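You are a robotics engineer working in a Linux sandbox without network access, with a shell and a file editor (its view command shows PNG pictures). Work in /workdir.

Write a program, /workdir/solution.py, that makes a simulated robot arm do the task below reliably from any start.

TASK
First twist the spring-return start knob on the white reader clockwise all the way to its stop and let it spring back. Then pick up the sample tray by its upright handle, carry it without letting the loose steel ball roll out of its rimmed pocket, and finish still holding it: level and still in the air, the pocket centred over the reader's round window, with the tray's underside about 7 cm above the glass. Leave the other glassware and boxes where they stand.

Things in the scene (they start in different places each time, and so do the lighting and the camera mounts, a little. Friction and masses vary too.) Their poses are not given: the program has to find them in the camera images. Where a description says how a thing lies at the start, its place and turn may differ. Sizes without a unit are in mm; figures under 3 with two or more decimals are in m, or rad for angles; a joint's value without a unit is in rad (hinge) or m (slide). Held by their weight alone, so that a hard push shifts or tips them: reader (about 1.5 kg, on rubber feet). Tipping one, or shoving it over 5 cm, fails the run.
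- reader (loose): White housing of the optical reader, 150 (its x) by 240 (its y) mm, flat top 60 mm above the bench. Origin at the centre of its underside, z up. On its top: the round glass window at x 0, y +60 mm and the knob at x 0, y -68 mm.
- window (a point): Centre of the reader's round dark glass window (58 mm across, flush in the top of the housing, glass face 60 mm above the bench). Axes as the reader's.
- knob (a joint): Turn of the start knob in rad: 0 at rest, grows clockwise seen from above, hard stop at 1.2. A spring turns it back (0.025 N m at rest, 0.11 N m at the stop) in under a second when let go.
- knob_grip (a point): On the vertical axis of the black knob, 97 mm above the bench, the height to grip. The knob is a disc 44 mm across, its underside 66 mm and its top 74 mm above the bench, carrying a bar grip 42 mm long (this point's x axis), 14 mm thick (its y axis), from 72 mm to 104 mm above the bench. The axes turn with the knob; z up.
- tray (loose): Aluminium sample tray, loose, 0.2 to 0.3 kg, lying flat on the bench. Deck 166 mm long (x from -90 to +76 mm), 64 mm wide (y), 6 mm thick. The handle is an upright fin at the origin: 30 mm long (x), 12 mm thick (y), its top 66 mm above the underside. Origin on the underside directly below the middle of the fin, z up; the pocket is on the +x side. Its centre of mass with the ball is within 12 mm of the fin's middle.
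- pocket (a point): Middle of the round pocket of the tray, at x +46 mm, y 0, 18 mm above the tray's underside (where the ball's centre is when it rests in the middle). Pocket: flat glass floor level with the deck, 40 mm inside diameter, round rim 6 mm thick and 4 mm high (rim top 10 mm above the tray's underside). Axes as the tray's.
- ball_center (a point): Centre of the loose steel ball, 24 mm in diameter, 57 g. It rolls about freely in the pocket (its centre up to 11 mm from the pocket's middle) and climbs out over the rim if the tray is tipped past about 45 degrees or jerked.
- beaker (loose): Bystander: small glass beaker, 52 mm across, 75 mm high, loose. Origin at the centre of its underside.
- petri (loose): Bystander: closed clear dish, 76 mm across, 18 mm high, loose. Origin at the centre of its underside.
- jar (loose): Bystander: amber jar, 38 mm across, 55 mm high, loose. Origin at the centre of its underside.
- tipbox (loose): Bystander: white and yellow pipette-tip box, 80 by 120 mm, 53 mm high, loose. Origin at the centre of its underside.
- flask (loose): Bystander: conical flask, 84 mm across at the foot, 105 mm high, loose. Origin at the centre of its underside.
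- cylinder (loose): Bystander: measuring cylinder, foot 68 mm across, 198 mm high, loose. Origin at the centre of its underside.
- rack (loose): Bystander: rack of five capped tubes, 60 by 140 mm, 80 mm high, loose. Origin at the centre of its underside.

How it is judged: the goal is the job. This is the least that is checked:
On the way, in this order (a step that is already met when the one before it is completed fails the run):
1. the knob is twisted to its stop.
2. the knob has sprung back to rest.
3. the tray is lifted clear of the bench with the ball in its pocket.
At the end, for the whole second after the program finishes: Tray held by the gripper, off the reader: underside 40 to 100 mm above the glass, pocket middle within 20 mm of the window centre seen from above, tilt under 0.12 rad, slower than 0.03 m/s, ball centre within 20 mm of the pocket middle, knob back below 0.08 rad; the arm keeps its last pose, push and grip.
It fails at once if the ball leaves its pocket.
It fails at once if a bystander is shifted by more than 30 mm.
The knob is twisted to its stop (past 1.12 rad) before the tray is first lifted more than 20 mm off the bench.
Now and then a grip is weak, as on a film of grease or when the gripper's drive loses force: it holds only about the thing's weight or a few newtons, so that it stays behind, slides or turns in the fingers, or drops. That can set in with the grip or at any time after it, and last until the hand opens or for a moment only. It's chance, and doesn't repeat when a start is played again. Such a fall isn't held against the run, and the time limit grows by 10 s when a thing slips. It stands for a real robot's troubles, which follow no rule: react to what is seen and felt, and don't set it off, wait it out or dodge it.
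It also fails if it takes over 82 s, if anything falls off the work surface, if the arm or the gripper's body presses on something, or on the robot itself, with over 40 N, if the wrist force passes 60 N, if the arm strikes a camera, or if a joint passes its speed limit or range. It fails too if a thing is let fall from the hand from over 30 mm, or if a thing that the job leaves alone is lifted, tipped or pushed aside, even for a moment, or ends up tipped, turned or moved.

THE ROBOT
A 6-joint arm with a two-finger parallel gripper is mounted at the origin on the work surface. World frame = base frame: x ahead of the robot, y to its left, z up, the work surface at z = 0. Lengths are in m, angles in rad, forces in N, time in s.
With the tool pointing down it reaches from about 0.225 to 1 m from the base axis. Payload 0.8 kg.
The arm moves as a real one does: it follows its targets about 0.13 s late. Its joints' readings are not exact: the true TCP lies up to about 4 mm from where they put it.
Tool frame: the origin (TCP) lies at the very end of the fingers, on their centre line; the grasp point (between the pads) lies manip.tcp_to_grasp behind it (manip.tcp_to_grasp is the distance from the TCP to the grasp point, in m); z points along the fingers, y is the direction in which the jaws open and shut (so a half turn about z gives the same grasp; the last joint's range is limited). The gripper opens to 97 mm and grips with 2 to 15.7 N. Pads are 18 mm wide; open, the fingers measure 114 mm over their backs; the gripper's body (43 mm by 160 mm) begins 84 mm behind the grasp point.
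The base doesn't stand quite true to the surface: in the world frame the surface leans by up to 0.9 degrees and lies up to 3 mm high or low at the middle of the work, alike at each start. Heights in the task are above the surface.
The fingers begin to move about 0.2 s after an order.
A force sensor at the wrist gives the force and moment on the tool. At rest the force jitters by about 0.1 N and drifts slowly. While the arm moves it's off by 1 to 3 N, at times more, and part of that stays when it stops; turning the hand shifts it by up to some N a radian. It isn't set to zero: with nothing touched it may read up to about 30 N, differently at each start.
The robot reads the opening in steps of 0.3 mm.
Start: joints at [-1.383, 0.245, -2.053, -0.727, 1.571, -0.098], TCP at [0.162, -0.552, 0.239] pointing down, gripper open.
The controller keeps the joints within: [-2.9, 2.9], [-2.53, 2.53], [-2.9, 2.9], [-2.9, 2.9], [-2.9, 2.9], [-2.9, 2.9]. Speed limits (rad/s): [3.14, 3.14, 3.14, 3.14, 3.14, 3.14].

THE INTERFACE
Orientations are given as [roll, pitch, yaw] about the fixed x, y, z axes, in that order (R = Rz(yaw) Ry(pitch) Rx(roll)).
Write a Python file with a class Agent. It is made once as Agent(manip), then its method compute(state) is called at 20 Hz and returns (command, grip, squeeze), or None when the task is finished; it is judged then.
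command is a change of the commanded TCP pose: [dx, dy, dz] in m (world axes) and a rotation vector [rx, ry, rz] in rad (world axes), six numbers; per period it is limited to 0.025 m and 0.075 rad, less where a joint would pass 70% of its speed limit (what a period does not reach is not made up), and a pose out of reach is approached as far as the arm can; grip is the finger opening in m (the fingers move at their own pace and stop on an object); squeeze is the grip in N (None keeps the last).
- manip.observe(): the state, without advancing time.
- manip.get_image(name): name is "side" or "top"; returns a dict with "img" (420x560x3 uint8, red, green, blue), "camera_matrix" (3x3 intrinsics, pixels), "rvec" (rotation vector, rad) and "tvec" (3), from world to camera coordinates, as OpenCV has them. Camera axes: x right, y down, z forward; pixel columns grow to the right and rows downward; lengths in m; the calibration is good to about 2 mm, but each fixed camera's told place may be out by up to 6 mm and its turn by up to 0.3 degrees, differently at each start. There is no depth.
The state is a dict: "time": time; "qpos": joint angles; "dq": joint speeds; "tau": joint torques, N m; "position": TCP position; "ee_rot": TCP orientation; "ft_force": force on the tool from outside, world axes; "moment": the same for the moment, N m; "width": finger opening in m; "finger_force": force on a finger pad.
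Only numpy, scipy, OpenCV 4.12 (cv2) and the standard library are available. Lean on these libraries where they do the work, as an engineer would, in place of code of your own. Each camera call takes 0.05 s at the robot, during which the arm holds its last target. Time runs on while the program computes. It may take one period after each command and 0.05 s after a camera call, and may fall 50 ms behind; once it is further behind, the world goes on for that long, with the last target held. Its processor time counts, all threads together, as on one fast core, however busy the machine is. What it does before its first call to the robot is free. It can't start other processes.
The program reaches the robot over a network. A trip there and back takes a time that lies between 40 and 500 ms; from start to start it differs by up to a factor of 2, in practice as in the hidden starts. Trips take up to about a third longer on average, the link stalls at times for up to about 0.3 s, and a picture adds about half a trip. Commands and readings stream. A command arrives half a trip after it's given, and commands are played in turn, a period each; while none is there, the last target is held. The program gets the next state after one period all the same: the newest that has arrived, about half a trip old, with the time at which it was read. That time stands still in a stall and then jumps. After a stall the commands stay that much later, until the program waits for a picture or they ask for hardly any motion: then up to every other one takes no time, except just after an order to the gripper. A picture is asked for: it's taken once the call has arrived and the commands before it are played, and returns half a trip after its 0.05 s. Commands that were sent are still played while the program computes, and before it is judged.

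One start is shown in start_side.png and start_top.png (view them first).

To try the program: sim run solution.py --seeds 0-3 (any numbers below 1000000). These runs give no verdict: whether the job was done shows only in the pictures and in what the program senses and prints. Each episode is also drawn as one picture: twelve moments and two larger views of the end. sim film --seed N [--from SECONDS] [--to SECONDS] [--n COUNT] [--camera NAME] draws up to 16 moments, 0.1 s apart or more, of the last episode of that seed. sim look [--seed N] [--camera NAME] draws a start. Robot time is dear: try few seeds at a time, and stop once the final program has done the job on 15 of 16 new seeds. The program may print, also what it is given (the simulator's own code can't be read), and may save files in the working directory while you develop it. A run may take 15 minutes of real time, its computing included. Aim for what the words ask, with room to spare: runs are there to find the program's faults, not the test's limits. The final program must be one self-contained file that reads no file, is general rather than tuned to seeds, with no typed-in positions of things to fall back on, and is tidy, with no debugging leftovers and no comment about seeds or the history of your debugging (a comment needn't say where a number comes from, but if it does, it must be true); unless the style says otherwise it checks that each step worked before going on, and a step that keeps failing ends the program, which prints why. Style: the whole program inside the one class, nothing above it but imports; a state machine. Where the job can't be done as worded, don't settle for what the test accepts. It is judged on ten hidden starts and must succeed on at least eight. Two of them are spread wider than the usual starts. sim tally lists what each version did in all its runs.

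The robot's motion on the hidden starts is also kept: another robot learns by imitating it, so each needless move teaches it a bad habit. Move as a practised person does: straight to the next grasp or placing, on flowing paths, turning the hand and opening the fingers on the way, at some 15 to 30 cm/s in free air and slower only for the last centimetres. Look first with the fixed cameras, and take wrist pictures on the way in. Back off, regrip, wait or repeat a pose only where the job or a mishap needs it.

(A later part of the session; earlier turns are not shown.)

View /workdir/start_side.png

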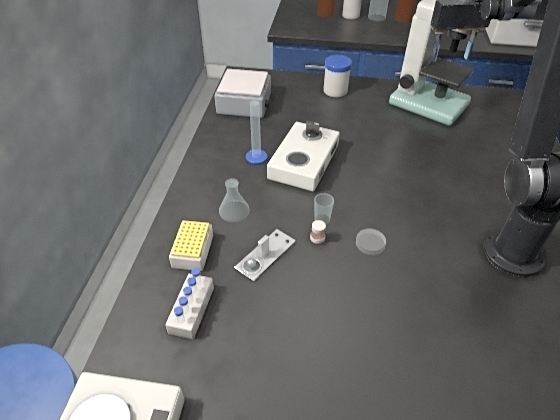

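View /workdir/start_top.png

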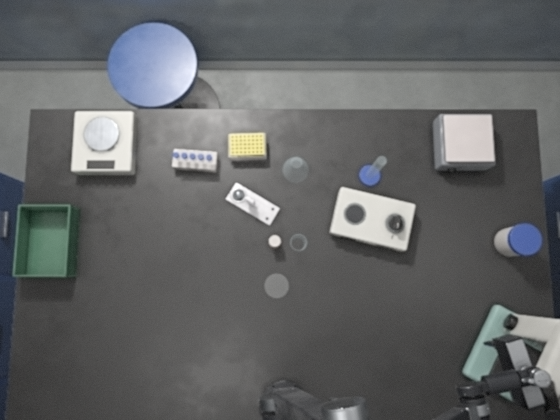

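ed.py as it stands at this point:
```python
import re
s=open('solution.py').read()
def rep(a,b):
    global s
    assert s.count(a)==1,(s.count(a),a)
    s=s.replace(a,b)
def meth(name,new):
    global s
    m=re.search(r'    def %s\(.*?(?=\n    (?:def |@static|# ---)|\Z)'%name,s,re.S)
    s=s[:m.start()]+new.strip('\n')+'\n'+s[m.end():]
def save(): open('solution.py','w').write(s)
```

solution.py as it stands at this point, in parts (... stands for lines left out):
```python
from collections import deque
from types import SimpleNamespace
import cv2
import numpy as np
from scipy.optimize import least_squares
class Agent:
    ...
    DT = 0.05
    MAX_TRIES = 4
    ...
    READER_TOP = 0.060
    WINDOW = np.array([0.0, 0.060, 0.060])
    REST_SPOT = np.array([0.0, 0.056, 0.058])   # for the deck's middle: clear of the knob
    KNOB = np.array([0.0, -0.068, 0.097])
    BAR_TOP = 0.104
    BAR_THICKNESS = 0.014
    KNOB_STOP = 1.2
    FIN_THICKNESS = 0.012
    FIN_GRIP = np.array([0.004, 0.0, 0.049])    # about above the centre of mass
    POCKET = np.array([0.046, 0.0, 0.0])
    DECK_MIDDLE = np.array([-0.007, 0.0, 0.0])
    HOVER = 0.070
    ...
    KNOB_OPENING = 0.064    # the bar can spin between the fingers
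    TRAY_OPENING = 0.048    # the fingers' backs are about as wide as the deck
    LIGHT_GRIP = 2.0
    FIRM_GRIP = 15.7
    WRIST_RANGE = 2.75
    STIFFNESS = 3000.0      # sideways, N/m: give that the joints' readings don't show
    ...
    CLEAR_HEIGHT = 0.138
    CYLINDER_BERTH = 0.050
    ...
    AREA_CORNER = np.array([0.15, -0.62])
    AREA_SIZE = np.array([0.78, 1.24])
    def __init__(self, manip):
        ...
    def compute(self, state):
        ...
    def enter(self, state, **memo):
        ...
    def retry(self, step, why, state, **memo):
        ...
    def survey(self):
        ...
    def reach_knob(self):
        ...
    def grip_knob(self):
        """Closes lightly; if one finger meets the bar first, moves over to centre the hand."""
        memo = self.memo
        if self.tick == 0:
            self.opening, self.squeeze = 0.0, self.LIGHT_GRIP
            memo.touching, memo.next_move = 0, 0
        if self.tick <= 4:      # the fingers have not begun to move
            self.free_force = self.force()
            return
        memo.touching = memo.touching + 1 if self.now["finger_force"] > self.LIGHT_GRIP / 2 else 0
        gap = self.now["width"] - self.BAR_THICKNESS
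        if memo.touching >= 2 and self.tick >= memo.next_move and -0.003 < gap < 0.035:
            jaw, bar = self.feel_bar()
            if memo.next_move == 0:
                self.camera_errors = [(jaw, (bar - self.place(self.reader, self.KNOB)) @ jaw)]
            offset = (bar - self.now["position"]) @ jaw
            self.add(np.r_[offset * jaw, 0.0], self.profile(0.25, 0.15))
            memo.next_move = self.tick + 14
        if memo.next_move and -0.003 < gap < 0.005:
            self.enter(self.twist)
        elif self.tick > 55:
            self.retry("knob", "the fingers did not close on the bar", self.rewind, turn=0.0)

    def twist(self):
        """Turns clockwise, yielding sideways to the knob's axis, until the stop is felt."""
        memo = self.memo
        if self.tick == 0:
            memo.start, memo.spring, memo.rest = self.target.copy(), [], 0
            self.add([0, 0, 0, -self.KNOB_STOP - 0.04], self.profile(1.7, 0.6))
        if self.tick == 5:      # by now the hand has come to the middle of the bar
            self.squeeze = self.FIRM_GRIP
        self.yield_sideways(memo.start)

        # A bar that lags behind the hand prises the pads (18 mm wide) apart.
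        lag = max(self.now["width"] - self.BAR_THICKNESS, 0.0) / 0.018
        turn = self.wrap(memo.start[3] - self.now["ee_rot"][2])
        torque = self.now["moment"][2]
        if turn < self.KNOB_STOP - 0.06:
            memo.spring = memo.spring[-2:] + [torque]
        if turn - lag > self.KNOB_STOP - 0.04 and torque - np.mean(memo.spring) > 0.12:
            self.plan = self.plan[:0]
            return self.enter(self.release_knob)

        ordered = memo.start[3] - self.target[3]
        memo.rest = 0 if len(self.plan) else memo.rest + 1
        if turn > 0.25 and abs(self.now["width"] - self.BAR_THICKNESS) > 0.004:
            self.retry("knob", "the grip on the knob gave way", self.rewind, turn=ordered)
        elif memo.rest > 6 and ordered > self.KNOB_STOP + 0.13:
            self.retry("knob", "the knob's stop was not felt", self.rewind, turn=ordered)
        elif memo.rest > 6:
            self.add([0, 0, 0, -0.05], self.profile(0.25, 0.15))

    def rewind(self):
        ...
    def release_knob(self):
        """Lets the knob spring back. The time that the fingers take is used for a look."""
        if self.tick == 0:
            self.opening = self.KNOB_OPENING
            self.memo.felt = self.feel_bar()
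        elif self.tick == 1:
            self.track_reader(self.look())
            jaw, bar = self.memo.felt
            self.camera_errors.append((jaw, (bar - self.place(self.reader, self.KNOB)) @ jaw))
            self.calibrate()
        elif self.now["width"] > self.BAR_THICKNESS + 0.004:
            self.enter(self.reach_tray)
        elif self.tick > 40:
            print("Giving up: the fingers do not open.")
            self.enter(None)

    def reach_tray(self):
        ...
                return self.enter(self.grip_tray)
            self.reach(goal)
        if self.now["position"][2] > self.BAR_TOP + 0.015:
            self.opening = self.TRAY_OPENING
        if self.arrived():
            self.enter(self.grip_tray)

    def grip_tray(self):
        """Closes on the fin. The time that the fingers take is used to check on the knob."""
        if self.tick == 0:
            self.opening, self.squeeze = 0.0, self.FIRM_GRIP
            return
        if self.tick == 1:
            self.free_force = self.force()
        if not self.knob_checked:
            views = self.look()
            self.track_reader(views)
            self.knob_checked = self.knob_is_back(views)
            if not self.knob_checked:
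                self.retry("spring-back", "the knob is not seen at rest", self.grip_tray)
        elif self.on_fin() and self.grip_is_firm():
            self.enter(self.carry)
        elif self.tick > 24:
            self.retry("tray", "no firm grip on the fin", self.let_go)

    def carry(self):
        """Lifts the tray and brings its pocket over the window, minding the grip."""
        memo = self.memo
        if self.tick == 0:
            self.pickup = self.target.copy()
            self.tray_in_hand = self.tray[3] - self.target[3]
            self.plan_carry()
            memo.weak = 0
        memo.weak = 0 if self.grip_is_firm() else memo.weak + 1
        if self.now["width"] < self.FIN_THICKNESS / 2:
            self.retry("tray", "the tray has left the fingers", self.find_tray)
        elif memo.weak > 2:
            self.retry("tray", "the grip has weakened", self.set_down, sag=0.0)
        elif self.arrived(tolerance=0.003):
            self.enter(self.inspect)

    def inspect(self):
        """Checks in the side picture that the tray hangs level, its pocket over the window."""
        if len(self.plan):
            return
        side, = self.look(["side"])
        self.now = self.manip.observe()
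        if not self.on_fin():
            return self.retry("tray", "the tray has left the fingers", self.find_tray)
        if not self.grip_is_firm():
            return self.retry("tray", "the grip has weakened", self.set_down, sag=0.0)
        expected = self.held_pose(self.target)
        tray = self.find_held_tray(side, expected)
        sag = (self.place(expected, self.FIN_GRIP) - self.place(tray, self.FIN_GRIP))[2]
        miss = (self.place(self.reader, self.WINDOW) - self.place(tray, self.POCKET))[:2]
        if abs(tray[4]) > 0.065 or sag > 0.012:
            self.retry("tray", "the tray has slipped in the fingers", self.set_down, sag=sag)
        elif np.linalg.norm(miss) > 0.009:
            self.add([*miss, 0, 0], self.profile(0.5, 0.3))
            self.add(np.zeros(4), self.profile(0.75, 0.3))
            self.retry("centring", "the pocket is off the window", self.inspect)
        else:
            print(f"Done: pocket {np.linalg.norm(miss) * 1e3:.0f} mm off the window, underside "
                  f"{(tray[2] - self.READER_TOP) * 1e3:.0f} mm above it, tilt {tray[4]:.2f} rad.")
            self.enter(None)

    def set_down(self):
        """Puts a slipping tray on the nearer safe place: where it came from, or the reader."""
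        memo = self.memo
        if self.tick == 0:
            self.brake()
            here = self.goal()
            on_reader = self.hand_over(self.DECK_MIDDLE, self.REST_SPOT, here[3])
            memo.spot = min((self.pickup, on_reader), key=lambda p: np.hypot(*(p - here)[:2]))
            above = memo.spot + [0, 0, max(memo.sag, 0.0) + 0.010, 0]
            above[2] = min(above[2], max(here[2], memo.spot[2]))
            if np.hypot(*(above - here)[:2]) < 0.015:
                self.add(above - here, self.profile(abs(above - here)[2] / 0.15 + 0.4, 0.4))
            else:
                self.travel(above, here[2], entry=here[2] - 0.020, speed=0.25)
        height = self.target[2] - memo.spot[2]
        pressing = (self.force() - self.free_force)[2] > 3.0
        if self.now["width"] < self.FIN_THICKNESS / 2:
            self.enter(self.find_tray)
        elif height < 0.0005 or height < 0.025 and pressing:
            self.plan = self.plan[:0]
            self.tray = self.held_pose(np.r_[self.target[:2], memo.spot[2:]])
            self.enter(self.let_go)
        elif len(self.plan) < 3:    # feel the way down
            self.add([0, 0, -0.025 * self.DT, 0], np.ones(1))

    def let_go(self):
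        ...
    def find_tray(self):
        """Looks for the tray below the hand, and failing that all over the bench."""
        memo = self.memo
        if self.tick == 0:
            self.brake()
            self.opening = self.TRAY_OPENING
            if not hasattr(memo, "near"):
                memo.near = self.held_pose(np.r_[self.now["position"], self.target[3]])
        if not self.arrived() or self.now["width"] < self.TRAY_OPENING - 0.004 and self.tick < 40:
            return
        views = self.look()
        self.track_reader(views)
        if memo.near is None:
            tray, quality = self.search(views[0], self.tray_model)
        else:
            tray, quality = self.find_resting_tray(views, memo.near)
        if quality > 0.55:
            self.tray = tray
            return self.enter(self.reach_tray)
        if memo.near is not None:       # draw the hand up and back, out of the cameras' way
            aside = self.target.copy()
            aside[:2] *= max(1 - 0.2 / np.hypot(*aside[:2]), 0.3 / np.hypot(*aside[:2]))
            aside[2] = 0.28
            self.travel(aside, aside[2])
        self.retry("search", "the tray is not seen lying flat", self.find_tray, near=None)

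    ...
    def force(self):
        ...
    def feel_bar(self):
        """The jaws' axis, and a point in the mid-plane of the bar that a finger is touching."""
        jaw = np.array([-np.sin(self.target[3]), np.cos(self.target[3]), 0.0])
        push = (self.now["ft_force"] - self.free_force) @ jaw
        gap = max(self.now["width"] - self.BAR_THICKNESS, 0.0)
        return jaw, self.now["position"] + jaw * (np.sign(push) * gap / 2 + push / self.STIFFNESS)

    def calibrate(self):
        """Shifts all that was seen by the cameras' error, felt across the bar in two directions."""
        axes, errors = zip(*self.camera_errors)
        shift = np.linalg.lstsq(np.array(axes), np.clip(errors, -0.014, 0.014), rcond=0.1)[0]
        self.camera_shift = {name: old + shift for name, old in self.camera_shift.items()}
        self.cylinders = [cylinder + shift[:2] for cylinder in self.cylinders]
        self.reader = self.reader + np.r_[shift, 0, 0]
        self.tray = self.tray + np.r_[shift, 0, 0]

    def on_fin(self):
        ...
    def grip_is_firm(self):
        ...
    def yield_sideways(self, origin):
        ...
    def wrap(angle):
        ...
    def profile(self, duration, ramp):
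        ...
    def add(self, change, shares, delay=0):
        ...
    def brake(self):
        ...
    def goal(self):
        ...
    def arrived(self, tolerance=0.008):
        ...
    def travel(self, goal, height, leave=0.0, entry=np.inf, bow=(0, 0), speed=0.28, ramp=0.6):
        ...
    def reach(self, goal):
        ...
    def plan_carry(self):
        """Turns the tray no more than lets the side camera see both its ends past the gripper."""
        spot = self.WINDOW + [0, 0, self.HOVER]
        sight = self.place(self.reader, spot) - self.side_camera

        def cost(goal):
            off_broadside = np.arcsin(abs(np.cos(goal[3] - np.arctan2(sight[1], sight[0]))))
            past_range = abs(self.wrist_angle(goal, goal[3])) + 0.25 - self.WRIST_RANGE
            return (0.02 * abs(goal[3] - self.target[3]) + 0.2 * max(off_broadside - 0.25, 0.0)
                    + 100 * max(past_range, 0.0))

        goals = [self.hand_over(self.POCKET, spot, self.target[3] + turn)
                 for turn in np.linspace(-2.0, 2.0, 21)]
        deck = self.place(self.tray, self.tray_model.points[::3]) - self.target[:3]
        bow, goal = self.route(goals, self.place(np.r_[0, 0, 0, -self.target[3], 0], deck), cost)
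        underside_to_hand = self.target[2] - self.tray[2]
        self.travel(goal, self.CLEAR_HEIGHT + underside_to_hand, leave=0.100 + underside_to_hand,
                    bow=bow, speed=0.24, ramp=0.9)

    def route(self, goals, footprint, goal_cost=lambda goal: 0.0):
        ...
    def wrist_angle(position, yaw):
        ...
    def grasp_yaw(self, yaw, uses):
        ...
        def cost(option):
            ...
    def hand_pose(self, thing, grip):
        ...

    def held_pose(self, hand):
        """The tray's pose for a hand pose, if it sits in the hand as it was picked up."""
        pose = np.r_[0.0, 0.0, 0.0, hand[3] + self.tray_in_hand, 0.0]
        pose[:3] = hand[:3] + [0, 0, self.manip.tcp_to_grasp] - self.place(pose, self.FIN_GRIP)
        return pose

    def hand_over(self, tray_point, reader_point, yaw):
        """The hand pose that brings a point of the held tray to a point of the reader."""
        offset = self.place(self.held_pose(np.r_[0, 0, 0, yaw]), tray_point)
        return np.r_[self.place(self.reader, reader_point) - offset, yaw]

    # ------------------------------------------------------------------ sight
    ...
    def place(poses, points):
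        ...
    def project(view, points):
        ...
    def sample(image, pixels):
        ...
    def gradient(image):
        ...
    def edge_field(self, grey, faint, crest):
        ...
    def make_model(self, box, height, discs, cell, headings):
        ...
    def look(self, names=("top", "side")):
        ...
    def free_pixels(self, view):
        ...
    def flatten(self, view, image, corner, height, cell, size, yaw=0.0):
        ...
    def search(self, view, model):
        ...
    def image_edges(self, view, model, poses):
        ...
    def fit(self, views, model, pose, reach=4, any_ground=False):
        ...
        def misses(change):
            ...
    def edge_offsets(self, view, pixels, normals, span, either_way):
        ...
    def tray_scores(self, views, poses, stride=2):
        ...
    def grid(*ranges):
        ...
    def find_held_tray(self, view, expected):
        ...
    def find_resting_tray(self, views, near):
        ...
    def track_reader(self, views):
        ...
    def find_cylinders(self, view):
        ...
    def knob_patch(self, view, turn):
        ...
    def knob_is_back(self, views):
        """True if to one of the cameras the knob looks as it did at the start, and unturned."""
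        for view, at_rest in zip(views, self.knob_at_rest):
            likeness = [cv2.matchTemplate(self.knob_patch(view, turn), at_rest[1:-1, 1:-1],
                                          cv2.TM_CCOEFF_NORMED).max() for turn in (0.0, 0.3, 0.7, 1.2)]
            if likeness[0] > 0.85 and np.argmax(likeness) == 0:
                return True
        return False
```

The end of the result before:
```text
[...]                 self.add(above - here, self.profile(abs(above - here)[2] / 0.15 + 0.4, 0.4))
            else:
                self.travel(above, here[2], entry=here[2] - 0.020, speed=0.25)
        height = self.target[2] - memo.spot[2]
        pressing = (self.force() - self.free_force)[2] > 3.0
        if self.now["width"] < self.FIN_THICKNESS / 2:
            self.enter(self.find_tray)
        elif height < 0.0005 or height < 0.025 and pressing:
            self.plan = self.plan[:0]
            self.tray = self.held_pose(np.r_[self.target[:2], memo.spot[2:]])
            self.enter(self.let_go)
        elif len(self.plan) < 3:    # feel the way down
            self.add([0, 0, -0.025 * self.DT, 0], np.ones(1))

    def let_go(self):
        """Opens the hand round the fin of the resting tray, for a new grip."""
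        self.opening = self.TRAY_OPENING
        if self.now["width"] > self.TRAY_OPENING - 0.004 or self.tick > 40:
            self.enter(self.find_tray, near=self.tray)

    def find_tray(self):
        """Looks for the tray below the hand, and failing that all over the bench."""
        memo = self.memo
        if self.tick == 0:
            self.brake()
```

```bash
cd /workdir; python3 - <<'E'
from ed import *
rep('''            memo.touching, memo.next_move = 0, 0
''','''            memo.touching, memo.moved_at = 0, None
''')
rep('''        if memo.touching >= 2 and self.tick >= memo.next_move and -0.003 < gap < 0.035:
            jaw, bar = self.feel_bar()
            if memo.next_move == 0:
                self.camera_errors = [(jaw, (bar - self.place(self.reader, self.KNOB)) @ jaw)]
''','''        settled = memo.moved_at is None or self.now["time"] > memo.moved_at + 0.8
        if memo.touching >= 2 and settled and -0.003 < gap < 0.035:
            jaw, bar = self.feel_bar()
            if not self.camera_errors:
                self.note_camera_error(jaw, bar)
''')
rep('''            memo.next_move = self.tick + 14
        if memo.next_move and -0.003 < gap < 0.005:
            self.enter(self.twist)
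        elif self.tick > 55:''','''            memo.moved_at = self.now["time"]
        if memo.moved_at is not None and -0.003 < gap < 0.005:
            self.enter(self.twist)
        elif self.tick > 60:''')
rep('''            jaw, bar = self.memo.felt
            self.camera_errors.append((jaw, (bar - self.place(self.reader, self.KNOB)) @ jaw))
''','''            self.note_camera_error(*self.memo.felt)
''')
rep('''    def calibrate(self):''','''    def note_camera_error(self, jaw, bar):
        self.camera_errors.append((jaw, (bar - self.place(self.reader, self.KNOB)) @ jaw))

    def calibrate(self):''')
rep('''        memo.rest = 0 if len(self.plan) else memo.rest + 1
''','''        # Counts up while the hand stands at the ordered turn, and more slowly while it lags behind.
        memo.rest = 0 if len(self.plan) else memo.rest + (1 if ordered - turn < 0.015 else 0.2)
''')
rep("elif memo.rest > 6 and ordered","elif memo.rest > 4 and ordered")
rep("elif memo.rest > 6:","elif memo.rest > 4:")
meth('grip_tray','''
    def grip_tray(self):
        """Closes on the fin. The time that the fingers take is used to check on the knob."""
        memo = self.memo
        if self.tick == 0:
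            self.opening, self.squeeze = 0.0, self.FIRM_GRIP
            memo.touching = 0
            return
        if self.tick == 1:
            self.free_force = self.force()
        memo.touching += self.on_fin()
        if not self.knob_checked:
            views = self.look()
            self.track_reader(views)
            self.knob_checked = self.knob_is_back(views)
            if not self.knob_checked:
                self.retry("spring-back", "the knob is not seen at rest", self.grip_tray)
        elif self.on_fin() and self.grip_is_firm():
            self.enter(self.carry)
        elif memo.touching > 8 or self.tick > 35:
            self.retry("tray", "no firm grip on the fin", self.let_go)
''')
rep('''            self.retry("tray", "the tray has left the fingers", self.find_tray)
        elif memo.weak''','''            self.retry("tray", "the tray has left the fingers", self.find_tray, near=self.held_now())
        elif memo.weak''')
rep('''        if not self.on_fin():
            return self.retry("tray", "the tray has left the fingers", self.find_tray)
''','''        expected = self.held_now()
        if self.now["width"] < self.FIN_THICKNESS / 2:
            return self.retry("tray", "the tray has left the fingers", self.find_tray, near=expected)
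''')
rep("        expected = self.held_pose(self.target)\n","")
rep("sag > 0.012","sag > 0.009")
rep("            self.enter(self.find_tray)\n","            self.enter(self.find_tray, near=self.held_now())\n")
rep('''            if not hasattr(memo, "near"):
                memo.near = self.held_pose(np.r_[self.now["position"], self.target[3]])
''','')
rep('''        if not self.arrived() or self.now["width"] < self.TRAY_OPENING - 0.004 and self.tick < 40:
            return
''','''        if not self.arrived():
            return
''')
rep('"""Looks for the tray below the hand, and failing that all over the bench."""','"""Looks for the tray near where it was last held, and failing that all over the bench."""')
rep('''    def hand_over(''','''    def held_now(self):
        return self.held_pose(np.r_[self.now["position"], self.target[3]])

    def hand_over(''')
rep("                    bow=bow, speed=0.24, ramp=0.9)","                    entry=goal[2] + 0.001, bow=bow, speed=0.24, ramp=0.9)")
rep("for turn in (0.0, 0.3, 0.7, 1.2)","for turn in (0.0, 0.4, 0.8, 1.2)")
rep("            self.add(np.zeros(4), self.profile(0.75, 0.3))\n","            self.add(np.zeros(4), np.ones(15))      # and time for the arm to follow\n")
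save()
E
sed -n '318,760p' solution.py; awk 'length>110' solution.py
```

```text
            self.plan = self.plan[:0]
            self.tray = self.held_pose(np.r_[self.target[:2], memo.spot[2:]])
            self.enter(self.let_go)
        elif len(self.plan) < 3:    # feel the way down
            self.add([0, 0, -0.025 * self.DT, 0], np.ones(1))

    def let_go(self):
        """Opens the hand round the fin of the resting tray, for a new grip."""
        self.opening = self.TRAY_OPENING
        if self.now["width"] > self.TRAY_OPENING - 0.004 or self.tick > 40:
            self.enter(self.find_tray, near=self.tray)

    def find_tray(self):
        """Looks for the tray near where it was last held, and failing that all over the bench."""
        memo = self.memo
        if self.tick == 0:
            self.brake()
            self.opening = self.TRAY_OPENING
        if not self.arrived():
            return
        views = self.look()
        self.track_reader(views)
        if memo.near is None:
            tray, quality = self.search(views[0], self.tray_model)
        else:
            tray, quality = self.find_resting_tray(views, memo.near)
        if quality > 0.55:
            self.tray = tray
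            return self.enter(self.reach_tray)
        if memo.near is not None:       # draw the hand up and back, out of the cameras' way
            aside = self.target.copy()
            aside[:2] *= max(1 - 0.2 / np.hypot(*aside[:2]), 0.3 / np.hypot(*aside[:2]))
            aside[2] = 0.28
            self.travel(aside, aside[2])
        self.retry("search", "the tray is not seen lying flat", self.find_tray, near=None)

    # ------------------------------------------------------------------ touch

    def force(self):
        return np.mean(self.forces, axis=0)

    def feel_bar(self):
        """The jaws' axis, and a point in the mid-plane of the bar that a finger is touching."""
        jaw = np.array([-np.sin(self.target[3]), np.cos(self.target[3]), 0.0])
        push = (self.now["ft_force"] - self.free_force) @ jaw
        gap = max(self.now["width"] - self.BAR_THICKNESS, 0.0)
        return jaw, self.now["position"] + jaw * (np.sign(push) * gap / 2 + push / self.STIFFNESS)

    def note_camera_error(self, jaw, bar):
        self.camera_errors.append((jaw, (bar - self.place(self.reader, self.KNOB)) @ jaw))

    def calibrate(self):
        """Shifts all that was seen by the cameras' error, felt across the bar in two directions."""
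        axes, errors = zip(*self.camera_errors)
        shift = np.linalg.lstsq(np.array(axes), np.clip(errors, -0.014, 0.014), rcond=0.1)[0]
        self.camera_shift = {name: old + shift for name, old in self.camera_shift.items()}
        self.cylinders = [cylinder + shift[:2] for cylinder in self.cylinders]
        self.reader = self.reader + np.r_[shift, 0, 0]
        self.tray = self.tray + np.r_[shift, 0, 0]

    def on_fin(self):
        return abs(self.now["width"] - self.FIN_THICKNESS) < 0.003

    def grip_is_firm(self):
        return self.now["finger_force"] > 0.6 * self.FIRM_GRIP

    def yield_sideways(self, origin):
        """Gives way to a level push on the fingers, up to 12 mm from origin."""
        push = (self.now["ft_force"] - self.free_force)[:2]
        size = np.linalg.norm(push)
        if size > 1.5 and len(self.plan):
            step = push / size * min(size - 1.5, 4.0) * 0.0015 * self.DT
            if np.linalg.norm(self.target[:2] + step - origin[:2]) < 0.012:
                self.plan[0, :2] += step

    # ------------------------------------------------------------------ motion

    @staticmethod
    def wrap(angle):
        return (angle + np.pi) % (2 * np.pi) - np.pi

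    def profile(self, duration, ramp):
        """The shares of a move per period: smooth ramps with a steady speed between."""
        ramp_ticks = max(round(ramp / self.DT), 1)
        steady_ticks = max(round(duration / self.DT) - ramp_ticks + 1, 1)
        shares = np.convolve(np.ones(steady_ticks), np.hanning(ramp_ticks + 2)[1:-1])
        return shares / shares.sum()

    def add(self, change, shares, delay=0):
        """Lays a move over those already planned; moves that overlap blend into one path."""
        end = delay + len(shares)
        self.plan = np.pad(self.plan, ((0, max(end - len(self.plan), 0)), (0, 0)))
        self.plan[delay:end] += np.outer(shares, change)

    def brake(self):
        if len(self.plan):
            self.plan = np.outer(np.hanning(14)[7:-1], self.plan[0])

    def goal(self):
        return self.target + self.plan.sum(axis=0)

    def arrived(self, tolerance=0.008):
        error = np.linalg.norm(self.now["position"] - self.target[:3])
        self.memo.idle = 0 if len(self.plan) else getattr(self.memo, "idle", 0) + 1
        return self.memo.idle > 0 and error < tolerance or self.memo.idle > 14

    def travel(self, goal, height, leave=0.0, entry=np.inf, bow=(0, 0), speed=0.28, ramp=0.6):
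        """Up to height, across and down to goal in one sweep, turning the hand on the way.

        The hand keeps within a few mm of the upright through the start until it is above leave,
        and of that through the goal once it is below entry. bow bends the path sideways.
        """
        start = self.goal()
        change = goal - start
        distance = max(np.hypot(*change[:2]), 1e-4)
        across = self.profile(max(distance / speed, abs(change[3]) / 1.2) + ramp, ramp)
        done = np.cumsum(across)
        begin = 0
        rise = max(height - start[2], 0.0)
        if rise > 0:
            up = self.profile(rise / 0.17 + 0.5, 0.5)
            self.add([0, 0, rise, 0], up)
            out = np.searchsorted(start[2] + rise * np.cumsum(up), min(leave, height - 0.005))
            begin = max(out - np.searchsorted(done * distance, 0.004), 0)
        self.add(change * [1, 1, 0, 1], across, begin)
        self.add([*bow, 0, 0], np.diff(4 * done * (1 - done), prepend=0.0), begin)

        drop = start[2] + rise - goal[2]
        last = min(drop, 0.020)     # the last centimetres are taken more slowly
        quick, slow = self.profile((drop - last) / 0.17 + 0.5, 0.5), self.profile(0.65, 0.35)
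        down = np.r_[quick * (drop - last), np.zeros(len(slow) - 7)]
        down[-len(slow):] += slow * last
        enters = np.searchsorted(np.cumsum(down), start[2] + rise - entry)
        over = begin + np.searchsorted(done * distance, distance - 0.004)
        self.add([0, 0, -1, 0], down, max(over - enters, 0))

    def reach(self, goal):
        """Brings the open hand down round an upright grip at goal."""
        change = goal - self.target
        if np.hypot(*change[:2]) < 0.015 and abs(change[3]) < 0.3:     # already over it
            self.add(change, self.profile(abs(change[2]) / 0.13 + 0.5, 0.4))
            return
        fingers = np.array([[0.0, y, 0.0] for y in (-0.04, 0.0, 0.04)])
        bow, _ = self.route([goal], fingers)
        self.travel(goal, self.CLEAR_HEIGHT, leave=self.BAR_TOP + 0.012,
                    entry=max(goal[2] + 0.035, 0.100), bow=bow)

    def plan_carry(self):
        """Turns the tray no more than lets the side camera see both its ends past the gripper."""
        spot = self.WINDOW + [0, 0, self.HOVER]
        sight = self.place(self.reader, spot) - self.side_camera

        def cost(goal):
            off_broadside = np.arcsin(abs(np.cos(goal[3] - np.arctan2(sight[1], sight[0]))))
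            past_range = abs(self.wrist_angle(goal, goal[3])) + 0.25 - self.WRIST_RANGE
            return (0.02 * abs(goal[3] - self.target[3]) + 0.2 * max(off_broadside - 0.25, 0.0)
                    + 100 * max(past_range, 0.0))

        goals = [self.hand_over(self.POCKET, spot, self.target[3] + turn)
                 for turn in np.linspace(-2.0, 2.0, 21)]
        deck = self.place(self.tray, self.tray_model.points[::3]) - self.target[:3]
        bow, goal = self.route(goals, self.place(np.r_[0, 0, 0, -self.target[3], 0], deck), cost)
        underside_to_hand = self.target[2] - self.tray[2]
        self.travel(goal, self.CLEAR_HEIGHT + underside_to_hand, leave=0.100 + underside_to_hand,
                    entry=goal[2] + 0.001, bow=bow, speed=0.24, ramp=0.9)

    def route(self, goals, footprint, goal_cost=lambda goal: 0.0):
        """The least bow, and the best of goals, that take footprint clear of the cylinder."""
        done = np.linspace(0, 1, 25)[:, None]
        options = []
        for goal in sorted(goals, key=goal_cost):
            if options and goal_cost(goal) > min(option[0] for option in options):
                break
            change = goal - self.target
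            sideways = np.array([-change[1], change[0]]) / max(np.hypot(*change[:2]), 1e-4)
            for depth in (0.0, 0.04, -0.04, 0.08, -0.08, 0.14, -0.14):
                poses = np.c_[self.target + done * change, np.zeros(len(done))]
                poses[:, :2] += 4 * done * (1 - done) * depth * sideways
                swept = self.place(poses, footprint)[..., :2]
                gaps = np.full(len(done), self.CYLINDER_BERTH)
                for cylinder in self.cylinders:
                    gaps = np.minimum(gaps, np.linalg.norm(swept - cylinder, axis=-1).min(axis=1))
                cost = goal_cost(goal) + abs(depth) + 30 * (gaps[0] - gaps.min())
                options.append((cost, depth * sideways, goal))
        return min(options, key=lambda option: option[0])[1:]

    @staticmethod
    def wrist_angle(position, yaw):
        """About where the last joint stands for a hand at this position and yaw."""
        return np.arctan2(position[1], position[0]) - 0.1 - yaw

    def grasp_yaw(self, yaw, uses):
        """The nearest yaw for this grasp that the wrist allows at each (position, turn) of uses."""
        def cost(option):
            wrist = max(abs(self.wrist_angle(position, option + turn)) for position, turn in uses)
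            return abs(option - self.target[3]) + 100 * max(wrist - self.WRIST_RANGE, 0.0)
        return min(self.wrap(yaw) + np.pi * np.arange(-2, 3), key=cost)

    def hand_pose(self, thing, grip):
        """The hand pose that has the pads at a point of a thing."""
        return np.r_[self.place(thing, grip) - [0, 0, self.manip.tcp_to_grasp], thing[3]]

    def held_pose(self, hand):
        """The tray's pose for a hand pose, if it sits in the hand as it was picked up."""
        pose = np.r_[0.0, 0.0, 0.0, hand[3] + self.tray_in_hand, 0.0]
        pose[:3] = hand[:3] + [0, 0, self.manip.tcp_to_grasp] - self.place(pose, self.FIN_GRIP)
        return pose

    def held_now(self):
        return self.held_pose(np.r_[self.now["position"], self.target[3]])

    def hand_over(self, tray_point, reader_point, yaw):
        """The hand pose that brings a point of the held tray to a point of the reader."""
        offset = self.place(self.held_pose(np.r_[0, 0, 0, yaw]), tray_point)
        return np.r_[self.place(self.reader, reader_point) - offset, yaw]

    # ------------------------------------------------------------------ sight

    @staticmethod
    def place(poses, points):
        """World positions of a thing's points, for one pose or an array of poses."""
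        x, y, z, yaw, pitch = np.moveaxis(poses, -1, 0)[(...,) + (None,) * (points.ndim - 1)]
        along = points[..., 0] * np.cos(pitch) + points[..., 2] * np.sin(pitch)
        up = points[..., 2] * np.cos(pitch) - points[..., 0] * np.sin(pitch)
        return np.stack([x + along * np.cos(yaw) - points[..., 1] * np.sin(yaw),
                         y + along * np.sin(yaw) + points[..., 1] * np.cos(yaw), z + up], axis=-1)

    @staticmethod
    def project(view, points):
        rays = (points - view.centre) @ view.matrix.T
        return rays[..., :2] / np.maximum(rays[..., 2:], 1e-3)

    @staticmethod
    def sample(image, pixels):
        values = cv2.remap(image, np.float32(pixels).reshape(-1, pixels.shape[-2], 2), None, cv2.INTER_LINEAR)
        return values.reshape(pixels.shape[:-1] + image.shape[2:])

    @staticmethod
    def gradient(image):
        return np.dstack([cv2.Sobel(image, -1, 1, 0), cv2.Sobel(image, -1, 0, 1)]) / 8

    def edge_field(self, grey, faint, crest):
        """Edge directions, of near unit length where the contrast per pixel is well over faint.

        Lengths are taken against the strongest contrast in a square of crest pixels.
        """
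        field = self.gradient(np.log(cv2.GaussianBlur(grey, (0, 0), 0.8) + 20))
        strongest = cv2.dilate(np.linalg.norm(field, axis=2), np.ones((crest, crest)))
        return field / (strongest + faint)[..., None]

    def make_model(self, box, height, discs, cell, headings):
        """The top of a thing: a light rectangle (x from, x to, half width) with dark discs.

        A disc is (x, y, height, radius). The model holds points along the edges, with normals
        towards the dark, and for each heading a search kernel with cells of the given size.
        """
        x0, x1, half = box
        edges = [(x, side * half, height, 0, side, 0) for side in (1, -1)
                 for x in np.arange(x0 + 0.008, x1 - 0.007, 0.006)]
        edges += [(x, y, height, side, 0, 0) for x, side in ((x0, -1), (x1, 1))
                  for y in np.arange(0.006 - half, half - 0.005, 0.004)]
        outline_count = len(edges)
        for x, y, z, radius in discs:
            for angle in np.linspace(0, 2 * np.pi, max(8, round(radius * 1200)), endpoint=False):
                c, s = np.cos(angle), np.sin(angle)
                edges.append((x + radius * c, y + radius * s, z, -c, -s, 0))
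        edges = np.array(edges)

        cells = int(np.hypot(max(-x0, x1), half) / cell) + 3
        u, v = np.meshgrid(*[np.arange(-cells, cells + 1) * cell] * 2)
        kernels = []
        for yaw in np.linspace(0, 2 * np.pi, headings, endpoint=False):
            x, y = u * np.cos(yaw) + v * np.sin(yaw), v * np.cos(yaw) - u * np.sin(yaw)
            depth = np.min([x - x0, x1 - x, half - abs(y)]
                           + [np.hypot(x - a, y - b) - radius for a, b, _, radius in discs], axis=0)
            kernel = self.gradient(np.clip(depth / cell + 0.5, 0, 1).astype(np.float32))
            kernels.append((yaw, cv2.split(kernel / np.linalg.norm(kernel, axis=2).sum())))
        return SimpleNamespace(points=edges[:, :3], normals=edges[:, 3:],
                               outline=np.arange(len(edges)) < outline_count,
                               height=height, cell=cell, kernels=kernels)

    def look(self, names=("top", "side")):
        """Takes a picture with each of these cameras."""
        views = []
        for name in names:
            shot = self.manip.get_image(name)
            turn = cv2.Rodrigues(np.asarray(shot["rvec"], float))[0]
            view = SimpleNamespace(
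                name=name, image=shot["img"], matrix=shot["camera_matrix"] @ turn,
                centre=self.camera_shift[name] - turn.T @ np.ravel(shot["tvec"]),
                grey=cv2.cvtColor(shot["img"], cv2.COLOR_RGB2GRAY).astype(np.float32))
            view.smooth = cv2.GaussianBlur(view.grey, (0, 0), 0.7)
            view.free = self.free_pixels(view)
            views.append(view)
        return views

    def free_pixels(self, view):
        """A mask of the pixels that fingers, gripper body and wrist leave in sight."""
        position, spread = self.now["position"], self.now["width"] / 2
        hand = np.r_[position, self.target[3], 0.0]
        arm = np.r_[position, self.wrist_angle(position, 0.0), 0.0]
        mask = np.ones(view.grey.shape, np.uint8)
        for pose, xs, ys, zs in (
                (hand, (-0.014, 0.014), (spread - 0.003, spread + 0.014), (-0.003, 0.095)),
                (hand, (-0.014, 0.014), (-spread - 0.014, 0.003 - spread), (-0.003, 0.095)),
                (hand, (-0.027, 0.027), (-0.086, 0.086), (0.088, 0.165)),
                (arm, (-0.200, 0.030), (-0.032, 0.032), (0.165, 0.250))):
            corners = self.place(pose, np.array([(x, y, z) for x in xs for y in ys for z in zs]))
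            cv2.fillConvexPoly(mask, cv2.convexHull(self.project(view, corners).astype(np.int32)), 0)
        return mask

    def flatten(self, view, image, corner, height, cell, size, yaw=0.0):
        """The picture as seen from straight above on a level plane, size in cells."""
        c, s = cell * np.cos(yaw), cell * np.sin(yaw)
        plane = np.c_[[c, s, 0], [-s, c, 0], np.r_[corner, height] - view.centre]
        return cv2.warpPerspective(image, view.matrix @ plane, tuple(map(int, size)),
                                   flags=cv2.INTER_LINEAR | cv2.WARP_INVERSE_MAP,
                                   borderMode=cv2.BORDER_REPLICATE)

    def search(self, view, model):
        """Finds a thing anywhere on the bench. Returns its pose and the quality of the fit."""
        flat = self.flatten(view, view.image, self.AREA_CORNER, model.height, model.cell,
                            self.AREA_SIZE / model.cell)
        field = cv2.split(self.edge_field(flat.min(axis=2).astype(np.float32), faint=0.03, crest=1))
        peaks = []
        for yaw, kernel in model.kernels:
            scores = sum(cv2.filter2D(f, -1, k) for f, k in zip(field, kernel))
            _, score, _, cell = cv2.minMaxLoc(scores)
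            peaks.append((score, np.r_[self.AREA_CORNER + model.cell * np.array(cell), 0, yaw, 0]))
        peaks.sort(key=lambda peak: -peak[0])
        tried, fits = [], []
        for score, pose in peaks:
            known = any(np.hypot(*(pose - p)[:2]) < 0.03 and np.cos(pose[3] - p[3]) > 0.8 for p in tried)
            if not known and score > peaks[0][0] - 0.12 and len(tried) < 4:
                tried.append(pose)
                fitted, quality = self.fit([view], model, pose)
                fits.append((fitted, (score + quality) / 2))
        return max(fits, key=lambda fit: fit[1])

    def image_edges(self, view, model, poses):
        """The model's edge points in a picture.

        Returns their pixels, their unit normals, how many pixels of side wall show beyond each,
        and which of them are in sight.
        """
        pixels = self.project(view, self.place(poses, model.points))
        ahead = model.points + 0.001 * np.cross(model.normals, [0, 0, 1])
        normals = (self.project(view, self.place(poses, ahead)) - pixels)[..., ::-1] * [1, -1]
        normals /= np.linalg.norm(normals, axis=-1, keepdims=True)
        feet = self.project(view, self.place(poses, model.points * [1, 1, 0]))
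        wall = np.maximum(((feet - pixels) * normals).sum(axis=-1), 0.0) * model.outline
        return pixels, normals, wall, self.sample(view.free, pixels) > 0

    def fit(self, views, model, pose, reach=4, any_ground=False):
        """Refines a level pose's x, y and yaw on the edges within reach pixels.

        any_ground lets the outline be darker than what is behind it. Returns the pose and the
        share of the edge points in sight that agree with it.
        """
        freedoms = np.eye(5)[[0, 1, 3]]

        def misses(change):
            return np.concatenate([
                ((self.project(view, self.place(pose + change @ freedoms, points)) - found) * normals).sum(axis=1)
                for view, points, found, normals in matches])

        for span in (reach, min(reach, 3), 2):
            matches, in_sight = [], 0
            for view in views:
                pixels, normals, wall, shown = self.image_edges(view, model, pose)
                shown &= wall < 1.0     # a wall's upper and lower edge are easily confused
                offsets, found = self.edge_offsets(view, pixels, normals, span, model.outline & any_ground)
                use = shown & found
                seen_at = pixels + normals * offsets[:, None]
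                matches.append((view, model.points[use], seen_at[use], normals[use]))
                in_sight += shown.sum()
            change = least_squares(lambda c: np.r_[misses(c), 10 * c], np.zeros(len(freedoms)),
                                   loss="cauchy", f_scale=span / 4, x_scale=0.01, ftol=1e-4).x
            agreeing = (abs(misses(change)) < 0.9).sum()
            pose = pose + change @ freedoms
        return pose, agreeing / max(in_sight, 0.4 * len(model.points) * len(views))

    def edge_offsets(self, view, pixels, normals, span, either_way):
        """Along each normal, the offset of the steepest fall in brightness, and if there is one."""
        steps = np.arange(-span - 0.5, span + 0.6, 0.25)
        grey = self.sample(view.smooth, pixels[:, None] + normals[:, None] * steps[:, None])
        fall = grey[:, :-4] - grey[:, 4:]
        fall = np.where(either_way[:, None], abs(fall), fall)
        best, peak = fall.argmax(axis=1), fall.max(axis=1)
        near = abs(np.arange(fall.shape[1]) - best[:, None]) < 6
        weights = np.maximum(fall - 0.6 * peak[:, None], 0) * near
        offsets = weights @ steps[2:-2] / (weights.sum(axis=1) + 1e-9)
        return offsets, (peak > 4) & (best > 0) & (best < fall.shape[1] - 1)

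    def tray_scores(self, views, poses, stride=2):
        """For many poses, how well the picture's edges, strong or faint, run along the tray's."""
        model = SimpleNamespace(**{key: getattr(self.tray_model, key)[::stride]
                                   for key in ("points", "normals", "outline")})
        weights = np.where(model.outline & (model.normals[:, 0] != 0), 0.4, 1.0)    # ends count less
        scores = np.zeros(len(poses))
        for view in views:
            field = self.edge_field(view.grey, faint=0.009, crest=3)
            pixels, normals, wall, shown = self.image_edges(view, model, poses)
            upper, lower = (-(self.sample(field, at) * normals).sum(axis=-1)
                            for at in (pixels, pixels + normals * wall[..., None]))
            match = np.where(model.outline, np.maximum(abs(upper), abs(lower)), np.maximum(upper, 0)) ** 2
            scores += np.where(shown, match, 0.3) @ weights
        return scores / (weights.sum() * len(views))

    @staticmethod
    def grid(*ranges):
        """All combinations of values from (first, last, count) ranges, one to a row."""
        return np.stack(np.meshgrid(*[np.linspace(*r) for r in ranges]), axis=-1).reshape(-1, len(ranges))

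    def find_held_tray(self, view, expected):
        """The tray's pose in the hand. The jaws leave it free to slide and turn in their plane."""
        along = np.array([np.cos(expected[3]), np.sin(expected[3]), 0, 0, 0])
        slide_down = np.array([0, 0, -1, 0, 0])
        swing = np.array([0, 0, 0, 0, 1]) - self.FIN_GRIP[2] * along
        freedoms = np.array([along, slide_down, swing])
        slips = self.grid((-0.014, 0.014, 9), (-0.012, 0.027, 14), (-0.44, 0.44, 23))
        best = slips[self.tray_scores([view], expected + slips @ freedoms).argmax()]
        slips = best + self.grid((-0.004, 0.004, 7), (-0.004, 0.004, 9), (-0.06, 0.06, 11))
        scores = self.tray_scores([view], expected + slips @ freedoms, stride=1)
        best = np.average(slips, axis=0, weights=np.exp((scores - scores.max()) / 0.02))
        return expected + best @ freedoms

    def find_resting_tray(self, views, near):
        """The tray's pose if it lies flat about there, on the bench or on the reader."""
        over_reader = np.hypot(*(near - self.reader)[:2]) < 0.16 and near[2] > self.READER_TOP / 2
        fits = []
        for height in (0.0, self.READER_TOP) if over_reader else (0.0,):
            span = 0.015 if near[2] < height + 0.005 else 0.055
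            count = round(span / 0.0025) + 1
            poses = np.r_[near[:2], height, near[3], 0] + self.grid(
                (-span, span, count), (-span, span, count), (0, 0, 1), (-0.4, 0.4, 11), (0, 0, 1))
            best = poses[self.tray_scores(views, poses).argmax()]
            fits.append(self.fit(views, self.tray_model, best, reach=2, any_ground=True))
        return max(fits, key=lambda fit: fit[1])

    def track_reader(self, views):
        """Follows the reader, which the twist may have moved a little."""
        reader, quality = self.fit(views, self.reader_model, self.reader, reach=5)
                ((self.project(view, self.place(pose + change @ freedoms, points)) - found) * normals).sum(axis=1)
        flat = self.flatten(view, view.image, self.AREA_CORNER, 0.005, cell, self.AREA_SIZE / cell).astype(int)
```

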